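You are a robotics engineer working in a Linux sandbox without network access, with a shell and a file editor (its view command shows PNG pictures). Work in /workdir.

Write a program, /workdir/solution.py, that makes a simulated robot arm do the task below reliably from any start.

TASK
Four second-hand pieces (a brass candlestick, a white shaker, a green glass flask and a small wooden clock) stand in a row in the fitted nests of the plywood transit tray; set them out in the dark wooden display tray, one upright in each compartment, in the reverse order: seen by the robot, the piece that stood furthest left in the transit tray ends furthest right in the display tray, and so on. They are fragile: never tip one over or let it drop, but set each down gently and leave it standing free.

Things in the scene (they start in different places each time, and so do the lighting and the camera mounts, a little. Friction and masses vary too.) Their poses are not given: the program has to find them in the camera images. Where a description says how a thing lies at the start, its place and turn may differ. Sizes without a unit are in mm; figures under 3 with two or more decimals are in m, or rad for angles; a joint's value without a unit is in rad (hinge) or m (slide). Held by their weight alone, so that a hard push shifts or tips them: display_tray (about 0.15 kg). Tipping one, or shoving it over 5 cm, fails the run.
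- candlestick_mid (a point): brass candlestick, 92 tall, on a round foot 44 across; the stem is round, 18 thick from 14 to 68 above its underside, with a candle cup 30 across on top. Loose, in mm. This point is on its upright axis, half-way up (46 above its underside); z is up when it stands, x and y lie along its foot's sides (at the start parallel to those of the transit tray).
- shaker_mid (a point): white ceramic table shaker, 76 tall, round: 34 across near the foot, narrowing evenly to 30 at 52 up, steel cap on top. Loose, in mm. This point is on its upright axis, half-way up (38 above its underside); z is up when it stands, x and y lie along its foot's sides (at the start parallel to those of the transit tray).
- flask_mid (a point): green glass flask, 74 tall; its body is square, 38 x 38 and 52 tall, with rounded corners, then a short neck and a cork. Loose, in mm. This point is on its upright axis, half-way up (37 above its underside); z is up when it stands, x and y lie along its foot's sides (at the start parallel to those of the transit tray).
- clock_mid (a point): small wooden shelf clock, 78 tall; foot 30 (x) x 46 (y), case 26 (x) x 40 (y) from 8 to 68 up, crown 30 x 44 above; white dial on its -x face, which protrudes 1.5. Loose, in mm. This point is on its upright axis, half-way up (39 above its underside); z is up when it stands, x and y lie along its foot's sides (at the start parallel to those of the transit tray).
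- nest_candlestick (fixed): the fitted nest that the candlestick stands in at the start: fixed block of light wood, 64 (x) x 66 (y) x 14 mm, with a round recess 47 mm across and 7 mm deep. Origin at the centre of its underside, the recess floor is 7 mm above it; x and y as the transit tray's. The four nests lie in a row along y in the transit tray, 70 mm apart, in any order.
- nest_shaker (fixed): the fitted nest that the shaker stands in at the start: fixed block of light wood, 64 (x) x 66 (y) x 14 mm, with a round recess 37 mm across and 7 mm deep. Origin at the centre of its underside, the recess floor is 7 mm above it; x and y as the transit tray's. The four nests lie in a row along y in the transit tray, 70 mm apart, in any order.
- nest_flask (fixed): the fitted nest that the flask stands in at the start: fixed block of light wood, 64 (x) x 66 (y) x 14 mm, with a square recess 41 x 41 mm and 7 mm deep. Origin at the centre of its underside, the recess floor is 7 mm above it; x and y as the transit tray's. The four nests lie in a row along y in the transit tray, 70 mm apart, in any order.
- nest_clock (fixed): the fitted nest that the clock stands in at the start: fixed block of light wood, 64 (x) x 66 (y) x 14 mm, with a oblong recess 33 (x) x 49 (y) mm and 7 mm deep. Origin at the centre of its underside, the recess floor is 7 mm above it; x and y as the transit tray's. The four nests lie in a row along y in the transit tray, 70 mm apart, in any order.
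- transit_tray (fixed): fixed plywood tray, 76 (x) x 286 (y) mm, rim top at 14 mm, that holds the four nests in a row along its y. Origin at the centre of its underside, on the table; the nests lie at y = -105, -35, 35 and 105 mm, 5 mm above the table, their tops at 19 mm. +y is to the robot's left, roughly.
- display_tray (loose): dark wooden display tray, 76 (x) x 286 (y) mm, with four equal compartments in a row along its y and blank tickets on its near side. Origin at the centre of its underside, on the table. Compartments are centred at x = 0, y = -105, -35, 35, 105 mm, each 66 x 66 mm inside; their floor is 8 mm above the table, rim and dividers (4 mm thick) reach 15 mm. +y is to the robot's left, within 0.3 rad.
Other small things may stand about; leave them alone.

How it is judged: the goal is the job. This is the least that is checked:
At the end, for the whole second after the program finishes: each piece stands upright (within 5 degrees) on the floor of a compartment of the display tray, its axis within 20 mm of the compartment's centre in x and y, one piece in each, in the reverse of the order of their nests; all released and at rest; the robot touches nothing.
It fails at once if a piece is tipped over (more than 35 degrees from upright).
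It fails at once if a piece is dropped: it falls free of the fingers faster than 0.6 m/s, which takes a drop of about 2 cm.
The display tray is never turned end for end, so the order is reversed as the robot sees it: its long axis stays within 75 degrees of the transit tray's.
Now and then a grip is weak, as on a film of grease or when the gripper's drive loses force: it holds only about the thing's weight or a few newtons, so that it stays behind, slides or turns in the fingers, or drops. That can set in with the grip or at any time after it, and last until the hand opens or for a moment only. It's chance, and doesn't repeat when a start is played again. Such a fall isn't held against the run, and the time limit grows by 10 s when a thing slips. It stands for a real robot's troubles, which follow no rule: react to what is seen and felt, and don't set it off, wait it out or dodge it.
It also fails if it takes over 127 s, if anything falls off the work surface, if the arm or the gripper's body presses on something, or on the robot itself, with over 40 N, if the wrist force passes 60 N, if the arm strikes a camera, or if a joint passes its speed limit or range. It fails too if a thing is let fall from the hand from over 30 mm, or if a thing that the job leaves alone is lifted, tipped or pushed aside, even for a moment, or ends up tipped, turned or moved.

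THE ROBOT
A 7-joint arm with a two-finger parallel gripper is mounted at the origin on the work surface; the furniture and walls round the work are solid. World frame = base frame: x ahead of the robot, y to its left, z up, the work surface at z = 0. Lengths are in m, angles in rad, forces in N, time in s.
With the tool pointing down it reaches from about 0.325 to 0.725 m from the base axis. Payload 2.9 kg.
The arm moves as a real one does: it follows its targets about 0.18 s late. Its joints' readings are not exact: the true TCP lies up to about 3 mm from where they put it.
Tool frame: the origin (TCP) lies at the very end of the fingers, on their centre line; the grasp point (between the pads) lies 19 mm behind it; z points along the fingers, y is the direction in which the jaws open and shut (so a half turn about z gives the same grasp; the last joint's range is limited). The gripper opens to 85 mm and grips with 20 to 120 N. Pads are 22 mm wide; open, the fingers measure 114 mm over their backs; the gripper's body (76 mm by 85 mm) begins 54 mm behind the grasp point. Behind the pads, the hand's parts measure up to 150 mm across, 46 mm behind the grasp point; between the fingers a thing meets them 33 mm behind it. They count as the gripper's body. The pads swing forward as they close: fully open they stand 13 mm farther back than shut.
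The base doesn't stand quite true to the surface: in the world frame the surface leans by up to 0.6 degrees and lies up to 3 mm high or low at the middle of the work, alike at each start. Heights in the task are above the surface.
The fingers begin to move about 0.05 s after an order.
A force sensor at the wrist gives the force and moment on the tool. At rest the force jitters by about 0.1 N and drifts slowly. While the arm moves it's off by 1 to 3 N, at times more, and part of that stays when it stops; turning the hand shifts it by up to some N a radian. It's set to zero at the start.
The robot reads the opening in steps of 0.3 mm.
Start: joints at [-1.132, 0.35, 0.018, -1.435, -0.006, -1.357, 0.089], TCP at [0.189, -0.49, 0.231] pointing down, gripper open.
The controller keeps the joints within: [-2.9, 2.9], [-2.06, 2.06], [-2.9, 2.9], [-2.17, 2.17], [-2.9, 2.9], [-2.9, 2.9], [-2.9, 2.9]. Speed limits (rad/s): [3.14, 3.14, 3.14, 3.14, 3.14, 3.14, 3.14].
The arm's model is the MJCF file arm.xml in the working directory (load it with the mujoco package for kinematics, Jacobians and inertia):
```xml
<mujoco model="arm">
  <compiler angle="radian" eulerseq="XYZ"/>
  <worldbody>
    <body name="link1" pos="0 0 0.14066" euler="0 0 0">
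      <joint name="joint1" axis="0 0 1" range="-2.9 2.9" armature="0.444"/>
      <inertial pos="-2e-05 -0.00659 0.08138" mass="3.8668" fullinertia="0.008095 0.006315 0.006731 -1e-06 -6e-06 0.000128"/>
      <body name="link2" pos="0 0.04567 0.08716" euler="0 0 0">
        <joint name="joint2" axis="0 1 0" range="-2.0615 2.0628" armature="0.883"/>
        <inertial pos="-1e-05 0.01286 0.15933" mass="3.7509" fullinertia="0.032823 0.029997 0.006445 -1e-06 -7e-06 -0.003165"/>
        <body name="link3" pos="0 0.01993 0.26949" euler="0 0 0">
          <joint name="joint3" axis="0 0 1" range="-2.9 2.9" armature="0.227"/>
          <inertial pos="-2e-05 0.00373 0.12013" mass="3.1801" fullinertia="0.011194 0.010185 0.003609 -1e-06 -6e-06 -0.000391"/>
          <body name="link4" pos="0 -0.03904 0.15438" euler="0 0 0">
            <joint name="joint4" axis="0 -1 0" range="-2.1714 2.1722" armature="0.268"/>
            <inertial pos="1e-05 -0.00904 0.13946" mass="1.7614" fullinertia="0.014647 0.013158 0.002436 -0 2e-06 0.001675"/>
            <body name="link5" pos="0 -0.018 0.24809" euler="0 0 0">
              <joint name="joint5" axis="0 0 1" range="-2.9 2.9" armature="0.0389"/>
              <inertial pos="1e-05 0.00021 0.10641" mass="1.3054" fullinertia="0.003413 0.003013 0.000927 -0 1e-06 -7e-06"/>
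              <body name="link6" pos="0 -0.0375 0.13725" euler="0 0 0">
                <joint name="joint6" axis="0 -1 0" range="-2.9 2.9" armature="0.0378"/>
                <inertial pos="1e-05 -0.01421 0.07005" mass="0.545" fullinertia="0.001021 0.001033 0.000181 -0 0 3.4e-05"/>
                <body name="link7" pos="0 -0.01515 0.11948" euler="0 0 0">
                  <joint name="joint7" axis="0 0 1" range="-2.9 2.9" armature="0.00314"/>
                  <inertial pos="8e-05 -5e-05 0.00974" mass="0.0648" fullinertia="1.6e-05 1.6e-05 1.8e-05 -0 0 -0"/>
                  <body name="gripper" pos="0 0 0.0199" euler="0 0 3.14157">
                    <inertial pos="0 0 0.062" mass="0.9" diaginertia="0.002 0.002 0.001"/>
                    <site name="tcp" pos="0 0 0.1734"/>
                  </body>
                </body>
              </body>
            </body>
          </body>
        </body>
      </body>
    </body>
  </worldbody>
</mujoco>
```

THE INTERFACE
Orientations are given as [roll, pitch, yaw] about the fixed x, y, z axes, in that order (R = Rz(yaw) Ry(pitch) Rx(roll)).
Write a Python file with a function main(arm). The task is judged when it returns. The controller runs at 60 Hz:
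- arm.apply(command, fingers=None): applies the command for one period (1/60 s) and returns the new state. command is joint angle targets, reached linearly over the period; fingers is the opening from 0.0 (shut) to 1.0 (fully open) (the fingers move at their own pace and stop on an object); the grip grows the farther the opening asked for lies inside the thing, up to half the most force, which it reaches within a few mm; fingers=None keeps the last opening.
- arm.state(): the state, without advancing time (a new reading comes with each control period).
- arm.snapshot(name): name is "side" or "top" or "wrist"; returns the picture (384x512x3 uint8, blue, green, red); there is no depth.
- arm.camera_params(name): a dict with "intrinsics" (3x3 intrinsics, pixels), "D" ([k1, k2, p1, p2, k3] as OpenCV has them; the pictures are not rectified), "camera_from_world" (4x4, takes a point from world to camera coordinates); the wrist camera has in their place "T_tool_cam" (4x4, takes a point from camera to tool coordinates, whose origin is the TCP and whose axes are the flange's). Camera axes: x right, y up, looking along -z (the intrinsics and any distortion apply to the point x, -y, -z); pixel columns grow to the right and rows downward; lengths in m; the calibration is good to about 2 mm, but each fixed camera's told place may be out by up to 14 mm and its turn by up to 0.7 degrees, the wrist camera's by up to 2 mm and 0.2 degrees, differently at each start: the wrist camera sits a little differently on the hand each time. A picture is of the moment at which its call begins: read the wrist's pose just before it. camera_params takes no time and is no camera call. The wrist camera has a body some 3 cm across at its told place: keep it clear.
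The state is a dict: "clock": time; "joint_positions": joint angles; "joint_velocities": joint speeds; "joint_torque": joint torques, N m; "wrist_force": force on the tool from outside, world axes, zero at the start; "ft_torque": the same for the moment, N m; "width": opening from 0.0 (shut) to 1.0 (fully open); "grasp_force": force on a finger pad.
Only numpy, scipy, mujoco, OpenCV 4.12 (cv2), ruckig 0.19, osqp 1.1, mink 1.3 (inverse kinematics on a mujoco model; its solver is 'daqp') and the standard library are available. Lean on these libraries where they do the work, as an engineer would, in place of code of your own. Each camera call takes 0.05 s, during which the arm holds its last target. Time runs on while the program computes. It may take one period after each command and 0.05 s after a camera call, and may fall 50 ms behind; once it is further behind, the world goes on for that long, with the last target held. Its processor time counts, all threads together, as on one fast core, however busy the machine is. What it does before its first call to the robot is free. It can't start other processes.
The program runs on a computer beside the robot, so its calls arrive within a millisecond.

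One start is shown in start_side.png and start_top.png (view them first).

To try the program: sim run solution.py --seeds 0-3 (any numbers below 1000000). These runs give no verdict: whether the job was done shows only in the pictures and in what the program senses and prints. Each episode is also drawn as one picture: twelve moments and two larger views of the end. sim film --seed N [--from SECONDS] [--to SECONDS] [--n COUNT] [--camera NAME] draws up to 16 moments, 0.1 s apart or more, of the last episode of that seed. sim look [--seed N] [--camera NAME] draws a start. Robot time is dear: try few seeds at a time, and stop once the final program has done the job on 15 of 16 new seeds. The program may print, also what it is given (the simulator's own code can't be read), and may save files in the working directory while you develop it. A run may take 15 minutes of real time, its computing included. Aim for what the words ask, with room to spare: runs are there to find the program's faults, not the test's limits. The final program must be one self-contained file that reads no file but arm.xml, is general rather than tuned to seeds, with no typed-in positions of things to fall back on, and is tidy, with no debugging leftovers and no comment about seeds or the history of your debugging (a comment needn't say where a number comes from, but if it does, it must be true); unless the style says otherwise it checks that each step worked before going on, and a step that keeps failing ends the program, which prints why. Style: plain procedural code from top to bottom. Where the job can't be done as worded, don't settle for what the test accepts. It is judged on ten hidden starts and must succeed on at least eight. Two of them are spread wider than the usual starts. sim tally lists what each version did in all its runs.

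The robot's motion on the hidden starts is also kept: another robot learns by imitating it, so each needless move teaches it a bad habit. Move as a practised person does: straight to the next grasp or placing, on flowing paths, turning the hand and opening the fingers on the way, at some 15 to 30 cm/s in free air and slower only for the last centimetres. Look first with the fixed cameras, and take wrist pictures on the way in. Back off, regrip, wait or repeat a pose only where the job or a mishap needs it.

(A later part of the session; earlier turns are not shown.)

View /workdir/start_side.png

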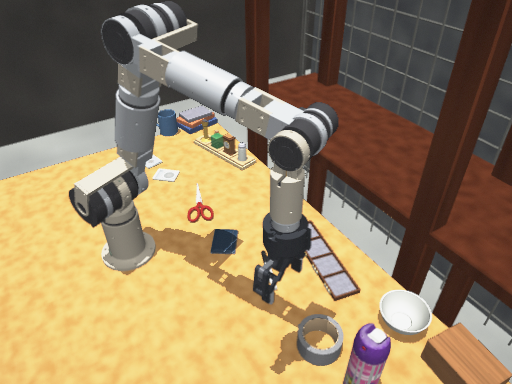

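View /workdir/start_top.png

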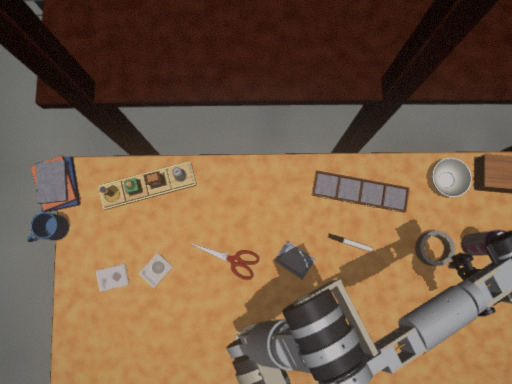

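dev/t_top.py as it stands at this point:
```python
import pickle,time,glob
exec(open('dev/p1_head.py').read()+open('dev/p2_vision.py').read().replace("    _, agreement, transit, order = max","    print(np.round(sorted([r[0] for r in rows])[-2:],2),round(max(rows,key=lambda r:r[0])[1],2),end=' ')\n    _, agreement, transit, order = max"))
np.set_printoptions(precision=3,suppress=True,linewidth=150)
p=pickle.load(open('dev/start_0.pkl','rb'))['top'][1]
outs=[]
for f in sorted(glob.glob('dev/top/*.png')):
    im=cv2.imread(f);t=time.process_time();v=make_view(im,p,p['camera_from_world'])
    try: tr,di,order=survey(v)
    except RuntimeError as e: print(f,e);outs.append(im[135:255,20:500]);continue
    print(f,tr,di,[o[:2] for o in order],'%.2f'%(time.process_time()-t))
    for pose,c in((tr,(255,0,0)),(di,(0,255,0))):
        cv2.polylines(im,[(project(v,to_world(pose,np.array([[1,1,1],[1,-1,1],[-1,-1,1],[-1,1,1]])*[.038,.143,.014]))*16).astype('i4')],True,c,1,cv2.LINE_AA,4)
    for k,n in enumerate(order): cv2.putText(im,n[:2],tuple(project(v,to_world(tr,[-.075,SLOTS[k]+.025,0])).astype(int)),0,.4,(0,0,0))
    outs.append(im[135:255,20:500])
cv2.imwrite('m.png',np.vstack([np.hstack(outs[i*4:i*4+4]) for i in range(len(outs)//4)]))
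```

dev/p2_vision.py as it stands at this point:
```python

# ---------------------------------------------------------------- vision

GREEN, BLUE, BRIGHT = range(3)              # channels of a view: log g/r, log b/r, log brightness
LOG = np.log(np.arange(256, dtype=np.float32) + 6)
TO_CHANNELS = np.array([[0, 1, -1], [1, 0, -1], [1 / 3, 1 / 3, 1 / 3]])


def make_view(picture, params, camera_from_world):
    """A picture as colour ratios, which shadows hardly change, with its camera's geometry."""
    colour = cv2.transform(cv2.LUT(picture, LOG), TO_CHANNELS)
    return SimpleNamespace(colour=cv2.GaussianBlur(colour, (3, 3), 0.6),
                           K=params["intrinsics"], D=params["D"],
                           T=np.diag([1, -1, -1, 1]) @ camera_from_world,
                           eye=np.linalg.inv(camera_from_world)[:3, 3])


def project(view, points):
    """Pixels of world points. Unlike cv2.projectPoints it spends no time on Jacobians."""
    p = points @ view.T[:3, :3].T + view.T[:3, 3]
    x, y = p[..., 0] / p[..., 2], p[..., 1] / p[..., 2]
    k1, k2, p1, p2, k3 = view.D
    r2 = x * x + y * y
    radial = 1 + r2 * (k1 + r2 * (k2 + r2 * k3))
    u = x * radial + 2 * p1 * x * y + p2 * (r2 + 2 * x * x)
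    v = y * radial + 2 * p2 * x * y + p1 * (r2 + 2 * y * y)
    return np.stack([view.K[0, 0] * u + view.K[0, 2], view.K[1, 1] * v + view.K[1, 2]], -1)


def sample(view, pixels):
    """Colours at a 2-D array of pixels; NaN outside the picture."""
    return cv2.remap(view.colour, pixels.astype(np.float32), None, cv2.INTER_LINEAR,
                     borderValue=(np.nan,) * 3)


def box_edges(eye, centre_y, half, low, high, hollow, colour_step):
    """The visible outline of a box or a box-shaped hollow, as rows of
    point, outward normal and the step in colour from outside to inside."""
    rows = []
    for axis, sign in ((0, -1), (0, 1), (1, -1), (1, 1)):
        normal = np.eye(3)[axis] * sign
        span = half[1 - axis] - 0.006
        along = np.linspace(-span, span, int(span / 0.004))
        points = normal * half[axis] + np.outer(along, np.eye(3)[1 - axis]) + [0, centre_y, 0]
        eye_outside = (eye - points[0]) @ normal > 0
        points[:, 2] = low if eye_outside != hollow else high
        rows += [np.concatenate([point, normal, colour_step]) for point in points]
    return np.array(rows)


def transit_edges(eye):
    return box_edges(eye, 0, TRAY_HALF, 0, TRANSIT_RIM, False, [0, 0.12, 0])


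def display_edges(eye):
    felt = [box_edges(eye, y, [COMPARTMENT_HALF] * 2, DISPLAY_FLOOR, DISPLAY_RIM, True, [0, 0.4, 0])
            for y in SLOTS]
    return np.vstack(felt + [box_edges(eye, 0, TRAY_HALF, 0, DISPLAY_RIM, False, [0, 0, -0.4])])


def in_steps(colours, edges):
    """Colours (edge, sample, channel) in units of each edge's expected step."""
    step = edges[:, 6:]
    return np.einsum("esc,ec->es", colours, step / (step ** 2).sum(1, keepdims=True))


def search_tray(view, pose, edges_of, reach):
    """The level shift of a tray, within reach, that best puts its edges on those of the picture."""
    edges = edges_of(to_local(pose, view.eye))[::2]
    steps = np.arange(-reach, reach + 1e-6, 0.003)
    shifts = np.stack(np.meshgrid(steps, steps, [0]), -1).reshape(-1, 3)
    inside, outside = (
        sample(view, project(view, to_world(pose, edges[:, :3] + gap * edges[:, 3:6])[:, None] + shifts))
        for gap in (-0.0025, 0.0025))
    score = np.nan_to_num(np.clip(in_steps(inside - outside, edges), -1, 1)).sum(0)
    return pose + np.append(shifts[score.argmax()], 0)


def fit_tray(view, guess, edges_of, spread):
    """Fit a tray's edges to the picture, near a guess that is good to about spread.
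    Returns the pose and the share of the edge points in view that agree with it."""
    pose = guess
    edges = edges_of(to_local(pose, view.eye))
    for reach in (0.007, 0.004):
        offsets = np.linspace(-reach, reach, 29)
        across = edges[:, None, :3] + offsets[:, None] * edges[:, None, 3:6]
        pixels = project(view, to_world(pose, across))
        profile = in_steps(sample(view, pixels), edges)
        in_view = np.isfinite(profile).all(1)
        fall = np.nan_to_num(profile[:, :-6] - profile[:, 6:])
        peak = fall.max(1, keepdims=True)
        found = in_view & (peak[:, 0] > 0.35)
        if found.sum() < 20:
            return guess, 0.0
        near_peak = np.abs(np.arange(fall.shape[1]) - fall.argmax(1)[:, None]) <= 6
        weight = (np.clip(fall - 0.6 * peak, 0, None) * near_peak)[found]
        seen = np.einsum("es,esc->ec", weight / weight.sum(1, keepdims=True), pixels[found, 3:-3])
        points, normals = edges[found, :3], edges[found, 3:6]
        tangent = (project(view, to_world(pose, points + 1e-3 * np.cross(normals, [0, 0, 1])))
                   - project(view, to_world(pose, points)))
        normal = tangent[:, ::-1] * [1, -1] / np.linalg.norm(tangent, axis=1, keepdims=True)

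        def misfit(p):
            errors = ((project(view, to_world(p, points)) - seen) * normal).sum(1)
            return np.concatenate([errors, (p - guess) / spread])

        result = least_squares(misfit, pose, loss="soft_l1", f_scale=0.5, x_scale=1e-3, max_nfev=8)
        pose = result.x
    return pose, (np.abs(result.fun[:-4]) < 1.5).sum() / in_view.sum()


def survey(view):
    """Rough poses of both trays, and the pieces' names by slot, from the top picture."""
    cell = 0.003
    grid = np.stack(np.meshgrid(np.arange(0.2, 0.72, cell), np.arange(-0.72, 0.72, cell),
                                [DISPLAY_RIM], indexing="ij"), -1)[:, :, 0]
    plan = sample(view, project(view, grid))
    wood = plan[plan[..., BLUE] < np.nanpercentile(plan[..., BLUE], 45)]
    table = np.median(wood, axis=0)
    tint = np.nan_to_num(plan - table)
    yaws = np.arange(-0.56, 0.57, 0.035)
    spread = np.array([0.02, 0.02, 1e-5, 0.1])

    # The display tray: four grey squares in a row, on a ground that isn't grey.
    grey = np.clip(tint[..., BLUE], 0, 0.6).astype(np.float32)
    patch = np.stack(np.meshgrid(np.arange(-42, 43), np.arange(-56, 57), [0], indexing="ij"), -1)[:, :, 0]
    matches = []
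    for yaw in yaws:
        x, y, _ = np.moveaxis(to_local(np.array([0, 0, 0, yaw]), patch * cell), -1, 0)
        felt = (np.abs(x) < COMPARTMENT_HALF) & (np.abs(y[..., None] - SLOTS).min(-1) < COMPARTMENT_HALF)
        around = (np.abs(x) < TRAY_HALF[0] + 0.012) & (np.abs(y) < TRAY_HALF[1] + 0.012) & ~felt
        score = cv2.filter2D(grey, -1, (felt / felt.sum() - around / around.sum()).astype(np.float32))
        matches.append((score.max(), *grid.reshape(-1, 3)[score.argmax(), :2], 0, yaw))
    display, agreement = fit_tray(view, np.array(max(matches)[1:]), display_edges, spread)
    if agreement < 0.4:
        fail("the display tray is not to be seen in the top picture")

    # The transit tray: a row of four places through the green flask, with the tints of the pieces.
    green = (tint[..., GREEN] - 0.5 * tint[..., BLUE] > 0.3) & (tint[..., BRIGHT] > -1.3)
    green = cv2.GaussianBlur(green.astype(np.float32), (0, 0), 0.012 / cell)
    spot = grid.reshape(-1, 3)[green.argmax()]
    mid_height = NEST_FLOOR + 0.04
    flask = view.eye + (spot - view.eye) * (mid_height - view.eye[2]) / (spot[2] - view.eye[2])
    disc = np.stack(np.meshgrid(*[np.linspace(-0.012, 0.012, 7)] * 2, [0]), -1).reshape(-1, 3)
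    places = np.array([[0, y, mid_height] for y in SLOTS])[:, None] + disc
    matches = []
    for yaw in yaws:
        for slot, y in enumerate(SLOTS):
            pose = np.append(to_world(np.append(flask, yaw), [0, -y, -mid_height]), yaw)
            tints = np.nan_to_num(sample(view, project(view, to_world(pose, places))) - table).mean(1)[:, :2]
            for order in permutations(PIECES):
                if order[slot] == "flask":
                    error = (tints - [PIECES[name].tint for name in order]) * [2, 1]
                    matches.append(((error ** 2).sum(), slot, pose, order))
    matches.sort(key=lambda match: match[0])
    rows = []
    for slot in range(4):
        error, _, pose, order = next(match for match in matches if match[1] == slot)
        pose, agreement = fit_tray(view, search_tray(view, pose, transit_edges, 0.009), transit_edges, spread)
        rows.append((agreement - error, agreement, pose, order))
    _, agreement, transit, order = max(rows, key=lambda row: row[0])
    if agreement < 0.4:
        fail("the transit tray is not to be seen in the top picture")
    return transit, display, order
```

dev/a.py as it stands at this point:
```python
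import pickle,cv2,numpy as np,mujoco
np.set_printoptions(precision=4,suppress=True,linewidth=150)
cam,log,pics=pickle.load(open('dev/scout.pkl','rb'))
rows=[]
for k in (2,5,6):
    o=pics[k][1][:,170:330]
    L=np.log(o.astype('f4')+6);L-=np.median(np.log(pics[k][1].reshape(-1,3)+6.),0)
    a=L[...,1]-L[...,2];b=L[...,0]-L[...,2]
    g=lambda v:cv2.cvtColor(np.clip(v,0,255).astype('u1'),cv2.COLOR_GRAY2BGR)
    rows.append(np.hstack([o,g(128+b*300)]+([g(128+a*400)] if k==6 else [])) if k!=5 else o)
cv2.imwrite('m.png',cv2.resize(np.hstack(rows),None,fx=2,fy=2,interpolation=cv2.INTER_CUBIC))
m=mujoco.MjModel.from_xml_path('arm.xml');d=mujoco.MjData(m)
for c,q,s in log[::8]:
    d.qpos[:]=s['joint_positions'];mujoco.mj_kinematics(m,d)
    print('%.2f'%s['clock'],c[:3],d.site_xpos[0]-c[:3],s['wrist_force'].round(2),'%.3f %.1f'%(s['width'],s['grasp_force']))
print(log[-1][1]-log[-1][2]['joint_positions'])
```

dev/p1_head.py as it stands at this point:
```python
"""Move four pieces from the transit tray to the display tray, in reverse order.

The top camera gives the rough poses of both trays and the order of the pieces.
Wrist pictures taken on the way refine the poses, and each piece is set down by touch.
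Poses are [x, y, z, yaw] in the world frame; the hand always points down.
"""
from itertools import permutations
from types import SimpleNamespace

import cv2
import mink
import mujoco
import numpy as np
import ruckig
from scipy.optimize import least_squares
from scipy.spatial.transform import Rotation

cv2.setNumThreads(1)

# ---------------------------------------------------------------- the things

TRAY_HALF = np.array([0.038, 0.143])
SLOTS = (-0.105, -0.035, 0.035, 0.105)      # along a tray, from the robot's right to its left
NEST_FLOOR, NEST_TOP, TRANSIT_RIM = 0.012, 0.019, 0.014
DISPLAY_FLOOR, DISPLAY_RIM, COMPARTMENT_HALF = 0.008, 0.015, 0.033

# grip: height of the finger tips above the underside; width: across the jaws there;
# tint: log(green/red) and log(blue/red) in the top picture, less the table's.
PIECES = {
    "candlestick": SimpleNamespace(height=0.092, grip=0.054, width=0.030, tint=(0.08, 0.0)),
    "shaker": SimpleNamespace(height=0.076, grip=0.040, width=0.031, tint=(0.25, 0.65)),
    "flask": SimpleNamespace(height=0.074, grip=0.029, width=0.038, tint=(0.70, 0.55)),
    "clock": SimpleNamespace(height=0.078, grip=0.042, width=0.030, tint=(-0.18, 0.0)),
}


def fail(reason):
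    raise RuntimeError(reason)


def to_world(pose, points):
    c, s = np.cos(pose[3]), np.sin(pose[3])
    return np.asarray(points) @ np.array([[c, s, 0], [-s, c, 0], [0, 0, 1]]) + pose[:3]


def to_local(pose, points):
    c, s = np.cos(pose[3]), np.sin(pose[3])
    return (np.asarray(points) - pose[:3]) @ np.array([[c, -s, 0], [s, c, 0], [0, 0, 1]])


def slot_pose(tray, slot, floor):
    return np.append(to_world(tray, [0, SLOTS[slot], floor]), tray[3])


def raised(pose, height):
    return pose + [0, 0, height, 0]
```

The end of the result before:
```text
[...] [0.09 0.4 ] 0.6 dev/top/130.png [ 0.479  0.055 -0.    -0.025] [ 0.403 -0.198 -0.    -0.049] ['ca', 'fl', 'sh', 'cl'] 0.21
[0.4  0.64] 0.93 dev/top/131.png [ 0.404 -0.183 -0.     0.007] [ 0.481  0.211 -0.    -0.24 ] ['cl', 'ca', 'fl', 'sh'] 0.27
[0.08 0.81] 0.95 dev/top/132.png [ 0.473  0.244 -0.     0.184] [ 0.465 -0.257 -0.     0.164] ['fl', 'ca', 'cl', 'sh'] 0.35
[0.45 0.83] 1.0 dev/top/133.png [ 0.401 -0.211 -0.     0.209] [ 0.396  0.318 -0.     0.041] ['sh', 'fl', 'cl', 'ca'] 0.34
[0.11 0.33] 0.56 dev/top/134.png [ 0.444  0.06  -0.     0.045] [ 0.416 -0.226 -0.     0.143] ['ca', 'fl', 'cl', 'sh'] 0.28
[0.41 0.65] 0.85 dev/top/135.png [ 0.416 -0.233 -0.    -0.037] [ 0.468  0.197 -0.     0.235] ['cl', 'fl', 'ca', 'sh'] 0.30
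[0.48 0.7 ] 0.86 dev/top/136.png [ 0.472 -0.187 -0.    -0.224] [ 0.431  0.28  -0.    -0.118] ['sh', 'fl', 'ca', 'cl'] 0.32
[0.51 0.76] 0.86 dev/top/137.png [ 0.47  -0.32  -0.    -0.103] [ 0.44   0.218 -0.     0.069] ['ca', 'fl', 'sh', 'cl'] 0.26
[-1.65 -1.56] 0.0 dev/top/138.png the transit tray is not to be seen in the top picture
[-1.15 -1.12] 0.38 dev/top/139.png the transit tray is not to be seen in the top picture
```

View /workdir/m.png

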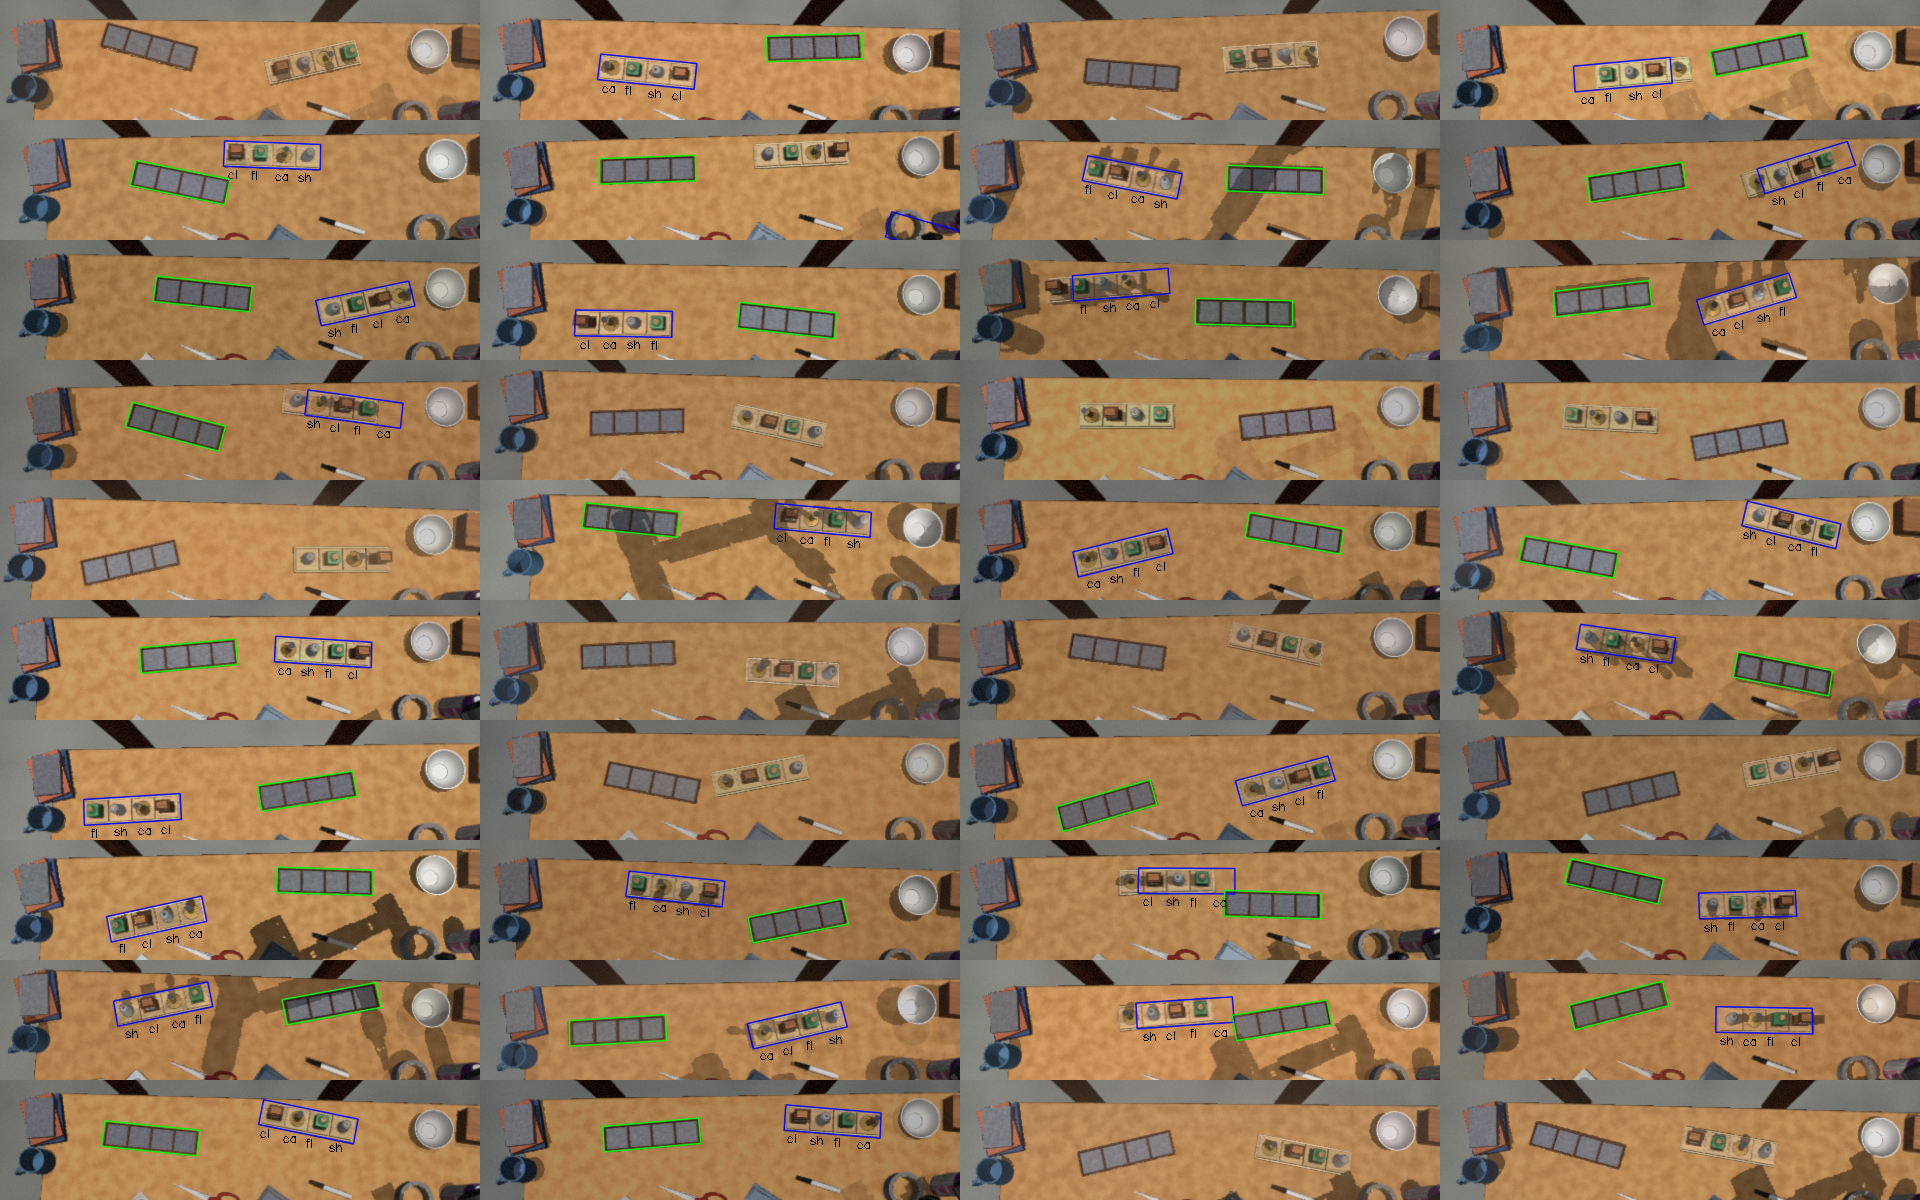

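```bash
cd /workdir; python - <<'E'
s=open('dev/p2_vision.py').read()
i=s.index("    # The transit tray: a row")
s=s[:i]+'''    # The transit tray: an outline that has the green flask in one of its four nests.
    green = np.nan_to_num(np.minimum(plan[..., GREEN], plan[..., GREEN] - plan[..., BLUE]))
    green = np.clip(green, 0, 0.3) * (tint[..., BRIGHT] > -1.3)
    spot = grid.reshape(-1, 3)[cv2.GaussianBlur(green, (0, 0), 0.012 / cell).argmax()]
    mid_height = NEST_FLOOR + 0.04
    flask = view.eye + (spot - view.eye) * (mid_height - view.eye[2]) / (spot[2] - view.eye[2])
    matches = []
    for yaw in yaws:
        for slot, y in enumerate(SLOTS):
            pose = np.append(to_world(np.append(flask, yaw), [0, -y, -mid_height]), yaw)
            matches.append((*search_tray(view, pose, transit_edges, 0.006), slot))
    pose, _, flask_slot = max(matches, key=lambda match: match[1])
    transit, agreement = fit_tray(view, pose, transit_edges, spread)

    disc = np.stack(np.meshgrid(*[np.linspace(-0.012, 0.012, 7)] * 2, [0]), -1).reshape(-1, 3)
    places = to_world(transit, np.array([[0, y, mid_height] for y in SLOTS])[:, None] + disc)
    tints = (sample(view, project(view, places)) - table).mean(1)[:, :2]
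    order = min(permutations(PIECES),
                key=lambda names: np.square(tints - [PIECES[name].tint for name in names]).sum())
    if agreement < 0.5 or order[flask_slot] != "flask":
        fail("the transit tray and its pieces are not to be seen in the top picture")
    return transit, display, order

'''
s=s.replace("return pose + np.append(shifts[score.argmax()], 0)","return pose + np.append(shifts[score.argmax()], 0), score.max()")
s=s.replace('''    rows = []
    for axis, sign''','''    rows = []
    for axis, sign''').replace("        rows += [np.concatenate([point, normal, colour_step]) for point in points]\n    return np.array(rows)","        rows.append(np.hstack([points, np.tile([*normal, *colour_step], (len(points), 1))]))\n    return np.vstack(rows)")
open('dev/p2_vision.py','w').write(s)
t=open('dev/t_top.py').read().split('\n')
t[1]='''TI=[];exec(open('dev/p1_head.py').read()+open('dev/p2_vision.py').read().replace("    if agreement < 0.5 or","    TI.append([tints[order.index(n)] for n in PIECES]);print(round(agreement,2),np.sort([max(m[1] for m in matches if m[2]==k) for k in range(4)])[-2:],end=' ')\\n    if agreement < 0.5 or"))'''
open('dev/t_top.py','w').write('\n'.join(t)+"print(np.mean(TI,0),np.min(TI,0),np.max(TI,0),sep='\\n')\n")
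E
OMP_NUM_THREADS=1 python dev/t_top.py
```

View /workdir/m.png

```text
1.0 [26.535 39.152] dev/top/100.png [ 0.412 -0.198 -0.     0.201] [ 0.467  0.286 -0.    -0.283] ['fl', 'ca', 'sh', 'cl'] 0.30
0.98 [28.24  37.516] dev/top/101.png [ 0.391  0.23  -0.    -0.117] [ 0.454 -0.266 -0.     0.01 ] ['cl', 'sh', 'fl', 'ca'] 0.29
1.0 [26.7   41.333] dev/top/102.png [ 0.429 -0.194 -0.     0.048] [ 0.382  0.219 -0.    -0.102] ['ca', 'sh', 'cl', 'fl'] 0.38
1.0 [30.137 41.001] dev/top/103.png [ 0.386  0.125 -0.     0.071] [ 0.434 -0.22  -0.     0.18 ] ['ca', 'cl', 'sh', 'fl'] 0.38
1.0 [27.695 41.365] dev/top/104.png [ 0.493 -0.081  0.    -0.054] [ 0.417  0.193 -0.    -0.217] ['sh', 'ca', 'fl', 'cl'] 0.33
0.94 [27.451 39.095] dev/top/105.png [ 0.495 -0.229 -0.     0.032] [ 0.456  0.231 -0.     0.016] ['cl', 'ca', 'fl', 'sh'] 0.37
1.0 [26.577 41.943] dev/top/106.png [ 0.433  0.217 -0.    -0.209] [ 0.417 -0.206 -0.    -0.057] ['sh', 'ca', 'cl', 'fl'] 0.39
1.0 [30.676 39.597] dev/top/107.png [ 0.438 -0.31  -0.     0.275] [ 0.417  0.145 -0.     0.133] ['fl', 'cl', 'sh', 'ca'] 0.37
1.0 [28.1 42. ] dev/top/108.png [ 0.405 -0.354 -0.     0.177] [ 0.442  0.126 -0.    -0.126] ['ca', 'cl', 'fl', 'sh'] 0.37
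0.95 [26.281 40.708] dev/top/109.png [ 0.357  0.301 -0.    -0.033] [ 0.357 -0.179 -0.    -0.129] ['fl', 'sh', 'ca', 'cl'] 0.38
0.96 [30.212 36.455] dev/top/110.png [ 0.467  0.329 -0.     0.066] [ 0.382 -0.112 -0.    -0.044] ['ca', 'sh', 'fl', 'cl'] 0.36
1.0 [27.239 41.931] dev/top/111.png [ 0.421 -0.181  0.     0.267] [ 0.43   0.245 -0.     0.094] ['fl', 'sh', 'cl', 'ca'] 0.37
1.0 [27.073 40.083] dev/top/112.png [ 0.458 -0.252 -0.    -0.134] [ 0.406  0.207 -0.    -0.272] ['fl', 'cl', 'ca', 'sh'] 0.38
1.0 [28.159 39.45 ] dev/top/113.png [ 0.403 -0.156 -0.    -0.234] [ 0.42   0.262 -0.     0.017] ['sh', 'fl', 'cl', 'ca'] 0.36
1.0 [26.004 40.843] dev/top/114.png [ 0.439  0.233 -0.    -0.024] [ 0.408 -0.241 -0.     0.086] ['fl', 'sh', 'cl', 'ca'] 0.29
1.0 [27.637 41.869] dev/top/115.png [ 0.43   0.222 -0.    -0.068] [ 0.359 -0.158 -0.     0.161] ['cl', 'sh', 'ca', 'fl'] 0.28
0.96 [27.945 40.457] dev/top/116.png [ 0.359 -0.284 -0.    -0.02 ] [ 0.361  0.342 -0.     0.203] ['cl', 'ca', 'fl', 'sh'] 0.28
0.98 [27.729 38.866] dev/top/117.png [ 0.475 -0.289 -0.    -0.102] [ 0.486  0.279 -0.    -0.117] ['sh', 'fl', 'ca', 'cl'] 0.29
1.0 [29.09  40.151] dev/top/118.png [ 0.39   0.243 -0.     0.204] [ 0.436 -0.264 -0.    -0.194] ['cl', 'fl', 'sh', 'ca'] 0.38
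0.98 [26.946 36.663] dev/top/119.png [ 0.461 -0.314 -0.    -0.26 ] [ 0.378  0.345 -0.    -0.19 ] ['fl', 'ca', 'cl', 'sh'] 0.37
0.96 [27.537 38.873] dev/top/120.png [ 0.44  -0.23  -0.    -0.083] [ 0.436  0.168 -0.     0.073] ['cl', 'fl', 'sh', 'ca'] 0.38
0.88 [26.048 37.413] dev/top/121.png [ 0.381 -0.191 -0.    -0.078] [ 0.442  0.29  -0.     0.028] ['sh', 'fl', 'cl', 'ca'] 0.36
1.0 [26.058 40.877] dev/top/122.png [ 0.466 -0.211 -0.    -0.234] [ 0.45   0.261 -0.    -0.159] ['ca', 'fl', 'cl', 'sh'] 0.32
1.0 [29.048 41.849] dev/top/123.png [ 0.473  0.176 -0.    -0.163] [ 0.375 -0.286 -0.    -0.215] ['cl', 'ca', 'fl', 'sh'] 0.37
0.88 [27.283 36.529] dev/top/124.png [ 0.341  0.329 -0.     0.044] [ 0.385 -0.181 -0.     0.133] ['cl', 'ca', 'sh', 'fl'] 0.40
1.0 [28.393 42.   ] dev/top/125.png [ 0.433 -0.103 -0.     0.172] [ 0.418  0.217 -0.    -0.214] ['sh', 'fl', 'cl', 'ca'] 0.35
1.0 [29.617 40.767] dev/top/126.png [ 0.414 -0.236 -0.     0.243] [ 0.351  0.292 -0.     0.263] ['fl', 'cl', 'sh', 'ca'] 0.30
0.96 [27.539 40.517] dev/top/127.png [ 0.454 -0.315 -0.     0.16 ] [ 0.384  0.161 -0.     0.212] ['cl', 'ca', 'sh', 'fl'] 0.35
1.0 [29.154 41.591] dev/top/128.png [ 0.37   0.262 -0.     0.196] [ 0.472 -0.237 -0.    -0.05 ] ['ca', 'sh', 'cl', 'fl'] 0.34
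1.0 [29.867 41.193] dev/top/129.png [ 0.457  0.148 -0.    -0.127] [ 0.356 -0.212 -0.     0.173] ['cl', 'sh', 'ca', 'fl'] 0.27
1.0 [25.601 42.   ] dev/top/130.png [ 0.479  0.113 -0.     0.006] [ 0.403 -0.198 -0.    -0.049] ['fl', 'sh', 'cl', 'ca'] 0.34
0.93 [27.337 39.064] dev/top/131.png [ 0.404 -0.183 -0.     0.005] [ 0.481  0.211 -0.    -0.24 ] ['cl', 'ca', 'fl', 'sh'] 0.32
1.0 [25.011 40.029] dev/top/132.png [ 0.474  0.244 -0.     0.195] [ 0.465 -0.257 -0.     0.164] ['fl', 'ca', 'cl', 'sh'] 0.34
1.0 [27.344 39.977] dev/top/133.png [ 0.401 -0.212 -0.     0.209] [ 0.396  0.318 -0.     0.041] ['sh', 'fl', 'cl', 'ca'] 0.31
0.99 [26.818 41.775] dev/top/134.png [ 0.441  0.116 -0.     0.078] [ 0.416 -0.226 -0.     0.143] ['fl', 'cl', 'sh', 'ca'] 0.35
0.94 [28.04  37.007] dev/top/135.png [ 0.415 -0.238 -0.    -0.037] [ 0.468  0.197 -0.     0.235] ['cl', 'fl', 'ca', 'sh'] 0.35
1.0 [29.336 40.048] dev/top/136.png [ 0.473 -0.187 -0.    -0.207] [ 0.431  0.28  -0.    -0.118] ['sh', 'fl', 'ca', 'cl'] 0.33
1.0 [29.25  41.556] dev/top/137.png [ 0.471 -0.32  -0.    -0.086] [ 0.44   0.218 -0.     0.069] ['ca', 'fl', 'sh', 'cl'] 0.33
0.99 [27.149 40.177] dev/top/138.png [ 0.371 -0.287 -0.    -0.214] [ 0.387  0.234 -0.     0.217] ['sh', 'fl', 'cl', 'ca'] 0.32
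1.0 [28.66  41.121] dev/top/139.png [ 0.4   -0.127 -0.    -0.197] [ 0.413  0.32  -0.    -0.284] ['sh', 'ca', 'fl', 'cl'] 0.36
[[ 0.123  0.199]
 [ 0.254  0.662]
 [ 0.527  0.639]
 [-0.031  0.102]]
[[ 0.079  0.07 ]
 [ 0.197  0.534]
 [ 0.351  0.452]
 [-0.093  0.038]]
[[0.161 0.275]
 [0.291 0.721]
 [0.66  0.752]
 [0.001 0.169]]
```

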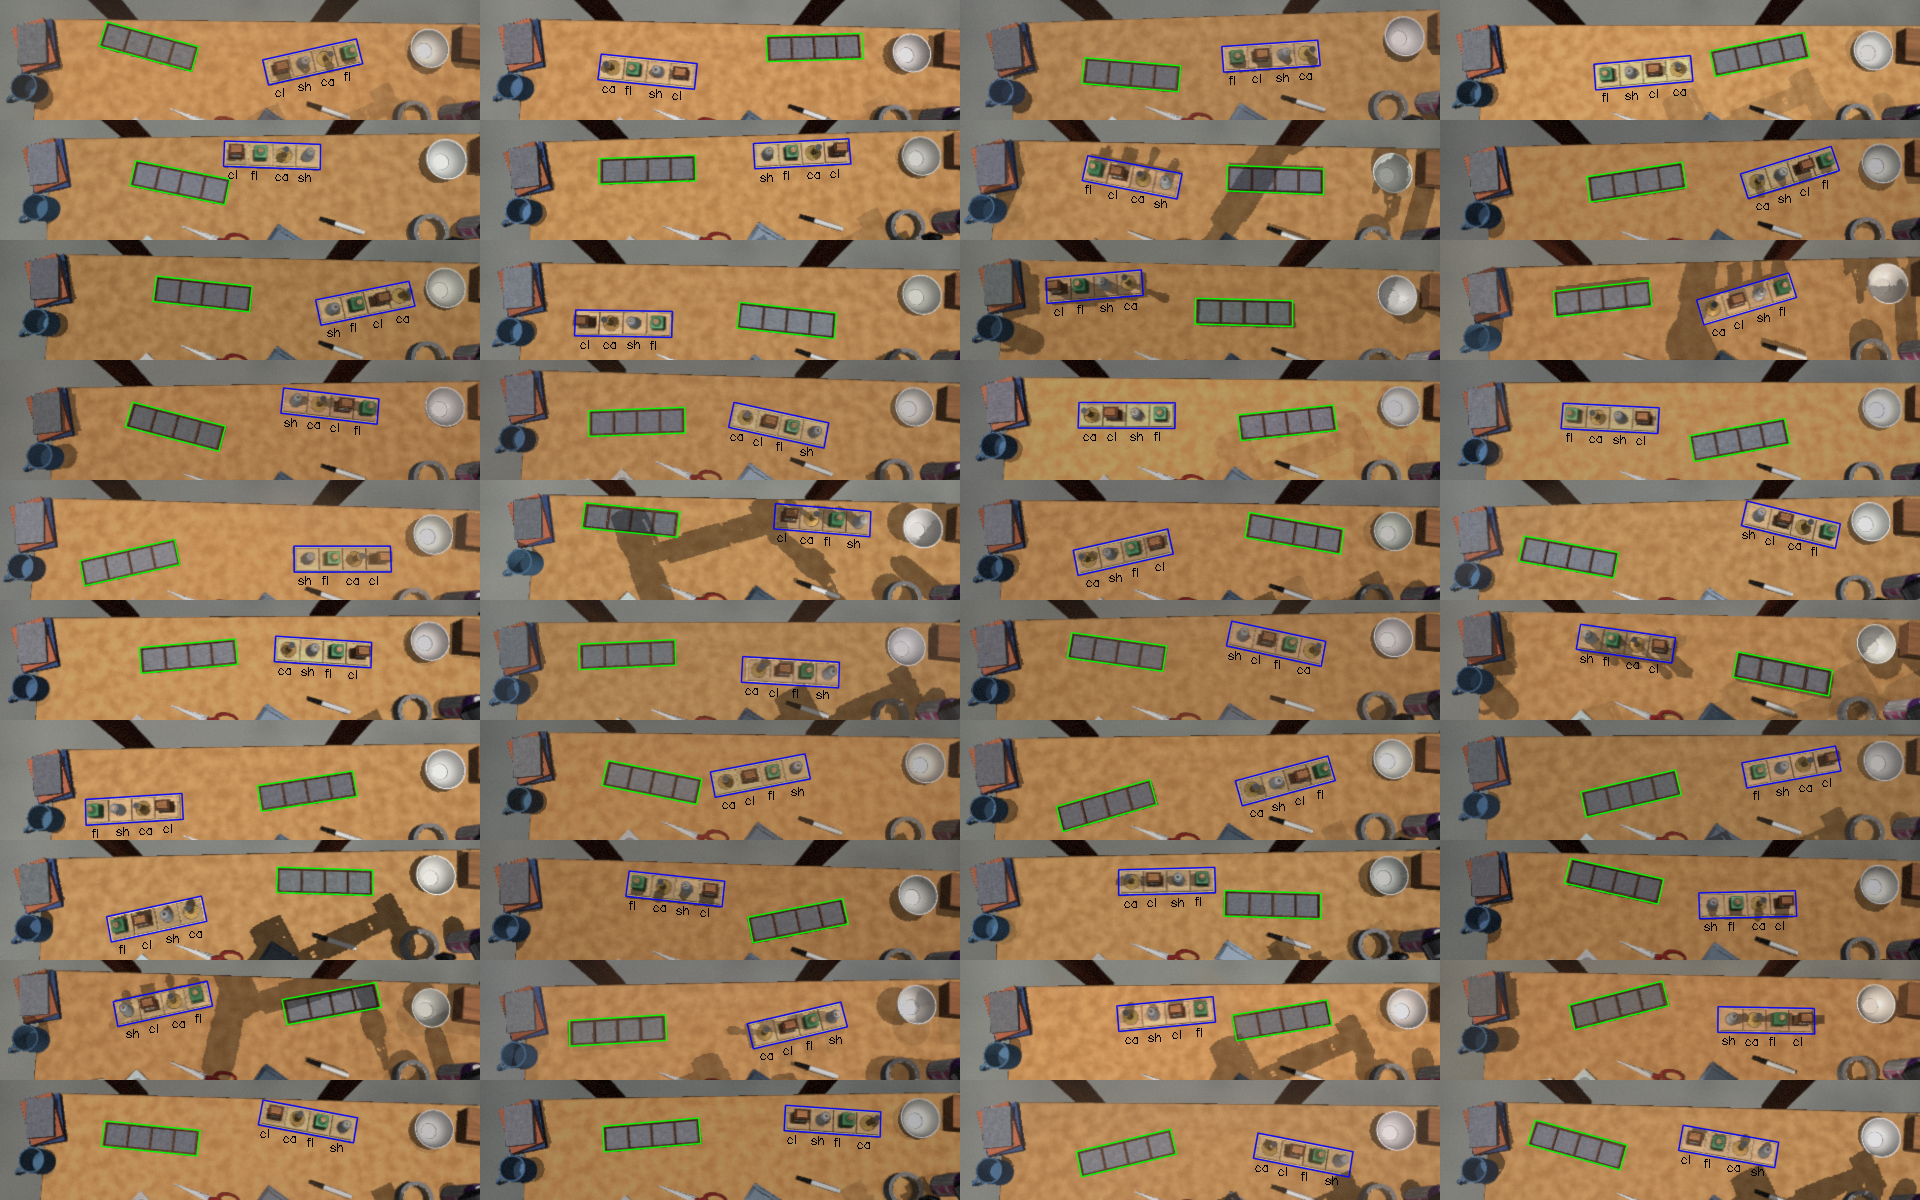

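```bash
cd /workdir; sed -i 's/tint=(0.08, 0.0)/tint=(0.12, 0.20)/; s/tint=(0.25, 0.65)/tint=(0.25, 0.66)/; s/tint=(0.70, 0.55)/tint=(0.53, 0.64)/; s/tint=(-0.18, 0.0)/tint=(-0.03, 0.10)/' dev/p1_head.py
cat > dev/t_w.py <<'E'
import pickle,time,glob
exec(open('dev/p1_head.py').read()+open('dev/p2_vision.py').read())
np.set_printoptions(precision=4,suppress=True,linewidth=150)
im,p=pickle.load(open('dev/start_0.pkl','rb'))['top']
tr,di,order=survey(make_view(im,p,p['camera_from_world']));print(tr,di,order)
cam,log,pics=pickle.load(open('dev/scout.pkl','rb'))
m=mujoco.MjModel.from_xml_path('arm.xml');d=mujoco.MjData(m)
outs=[]
for k,(s,im) in enumerate(pics):
    d.qpos[:]=s['joint_positions'];mujoco.mj_kinematics(m,d);T=np.eye(4);T[:3,:3]=d.site_xmat.reshape(3,3);T[:3,3]=d.site_xpos
    t=time.process_time()
    v=make_view(im,cam,np.linalg.inv(T@cam['T_tool_cam']))
    g,e=(di,display_edges) if k<4 else (tr,transit_edges)
    g,sc=search_tray(v,g,e,.036);t1=time.process_time()
    p,a=fit_tray(v,g,e,np.array([.005,.005,.002,.02]))
    print(k,T[:3,3],g,sc,p,round(a,2),'%.3f %.3f'%(t1-t,time.process_time()-t1))
    o=cv2.resize(im,None,fx=2,fy=2,interpolation=cv2.INTER_CUBIC)
    for u in project(v,to_world(p,e(to_local(p,v.eye))[:,:3])): cv2.circle(o,tuple(((u*2+.5)*16).astype(int)),16,(255,0,0),-1,cv2.LINE_AA,4)
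    outs.append(o[:,250:700])
cv2.imwrite('m.png',np.vstack([np.hstack(outs[1:5]),np.hstack(outs[5:9])]))
E
OMP_NUM_THREADS=1 python dev/t_w.py
```

View /workdir/m.png

```text
[ 0.3811  0.3487 -0.     -0.0515] [ 0.3867 -0.1693 -0.      0.252 ] ('shaker', 'candlestick', 'clock', 'flask')
0 [ 0.2504 -0.4215  0.2234] [ 0.3897 -0.1873 -0.      0.252 ] 50.56588242202997 [ 0.3919 -0.1845 -0.0026  0.261 ] 0.68 0.017 0.012
1 [ 0.3163 -0.3495  0.2218] [ 0.3927 -0.1873 -0.      0.252 ] 61.223131438717246 [ 0.3938 -0.1847 -0.0053  0.2605] 0.66 0.013 0.012
2 [ 0.3893 -0.2702  0.22  ] [ 0.3957 -0.1873 -0.      0.252 ] 79.02051703631878 [ 0.394  -0.1877 -0.0024  0.2625] 0.69 0.013 0.011
3 [ 0.385  -0.0813  0.2132] [ 0.3957 -0.1903 -0.      0.252 ] 39.1902823895216 [ 0.3971 -0.1886 -0.0052  0.2657] 0.72 0.015 0.012
4 [0.3735 0.099  0.2057] [ 0.3901  0.3277 -0.     -0.0515] 23.778905053933464 [ 0.3886  0.3316 -0.0021 -0.04  ] 1.0 0.007 0.010
5 [0.37   0.2398 0.2   ] [ 0.3901  0.3277 -0.     -0.0515] 39.481047769387565 [ 0.3913  0.3299 -0.0022 -0.0381] 0.94 0.007 0.009
6 [0.3754 0.2399 0.1307] [ 0.3901  0.3277 -0.     -0.0515] 27.91708153486252 [ 0.391   0.3304 -0.0023 -0.0373] 1.0 0.008 0.011
7 [0.38   0.3799 0.1299] [ 0.3931  0.3307 -0.     -0.0515] 26.754660918998223 [ 0.3936  0.3301 -0.0018 -0.0371] 0.89 0.006 0.011
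8 [0.38 0.38 0.13] [ 0.3931  0.3307 -0.     -0.0515] 24.432881737127897 [ 0.3937  0.3314 -0.0019 -0.0357] 0.79 0.009 0.013
```

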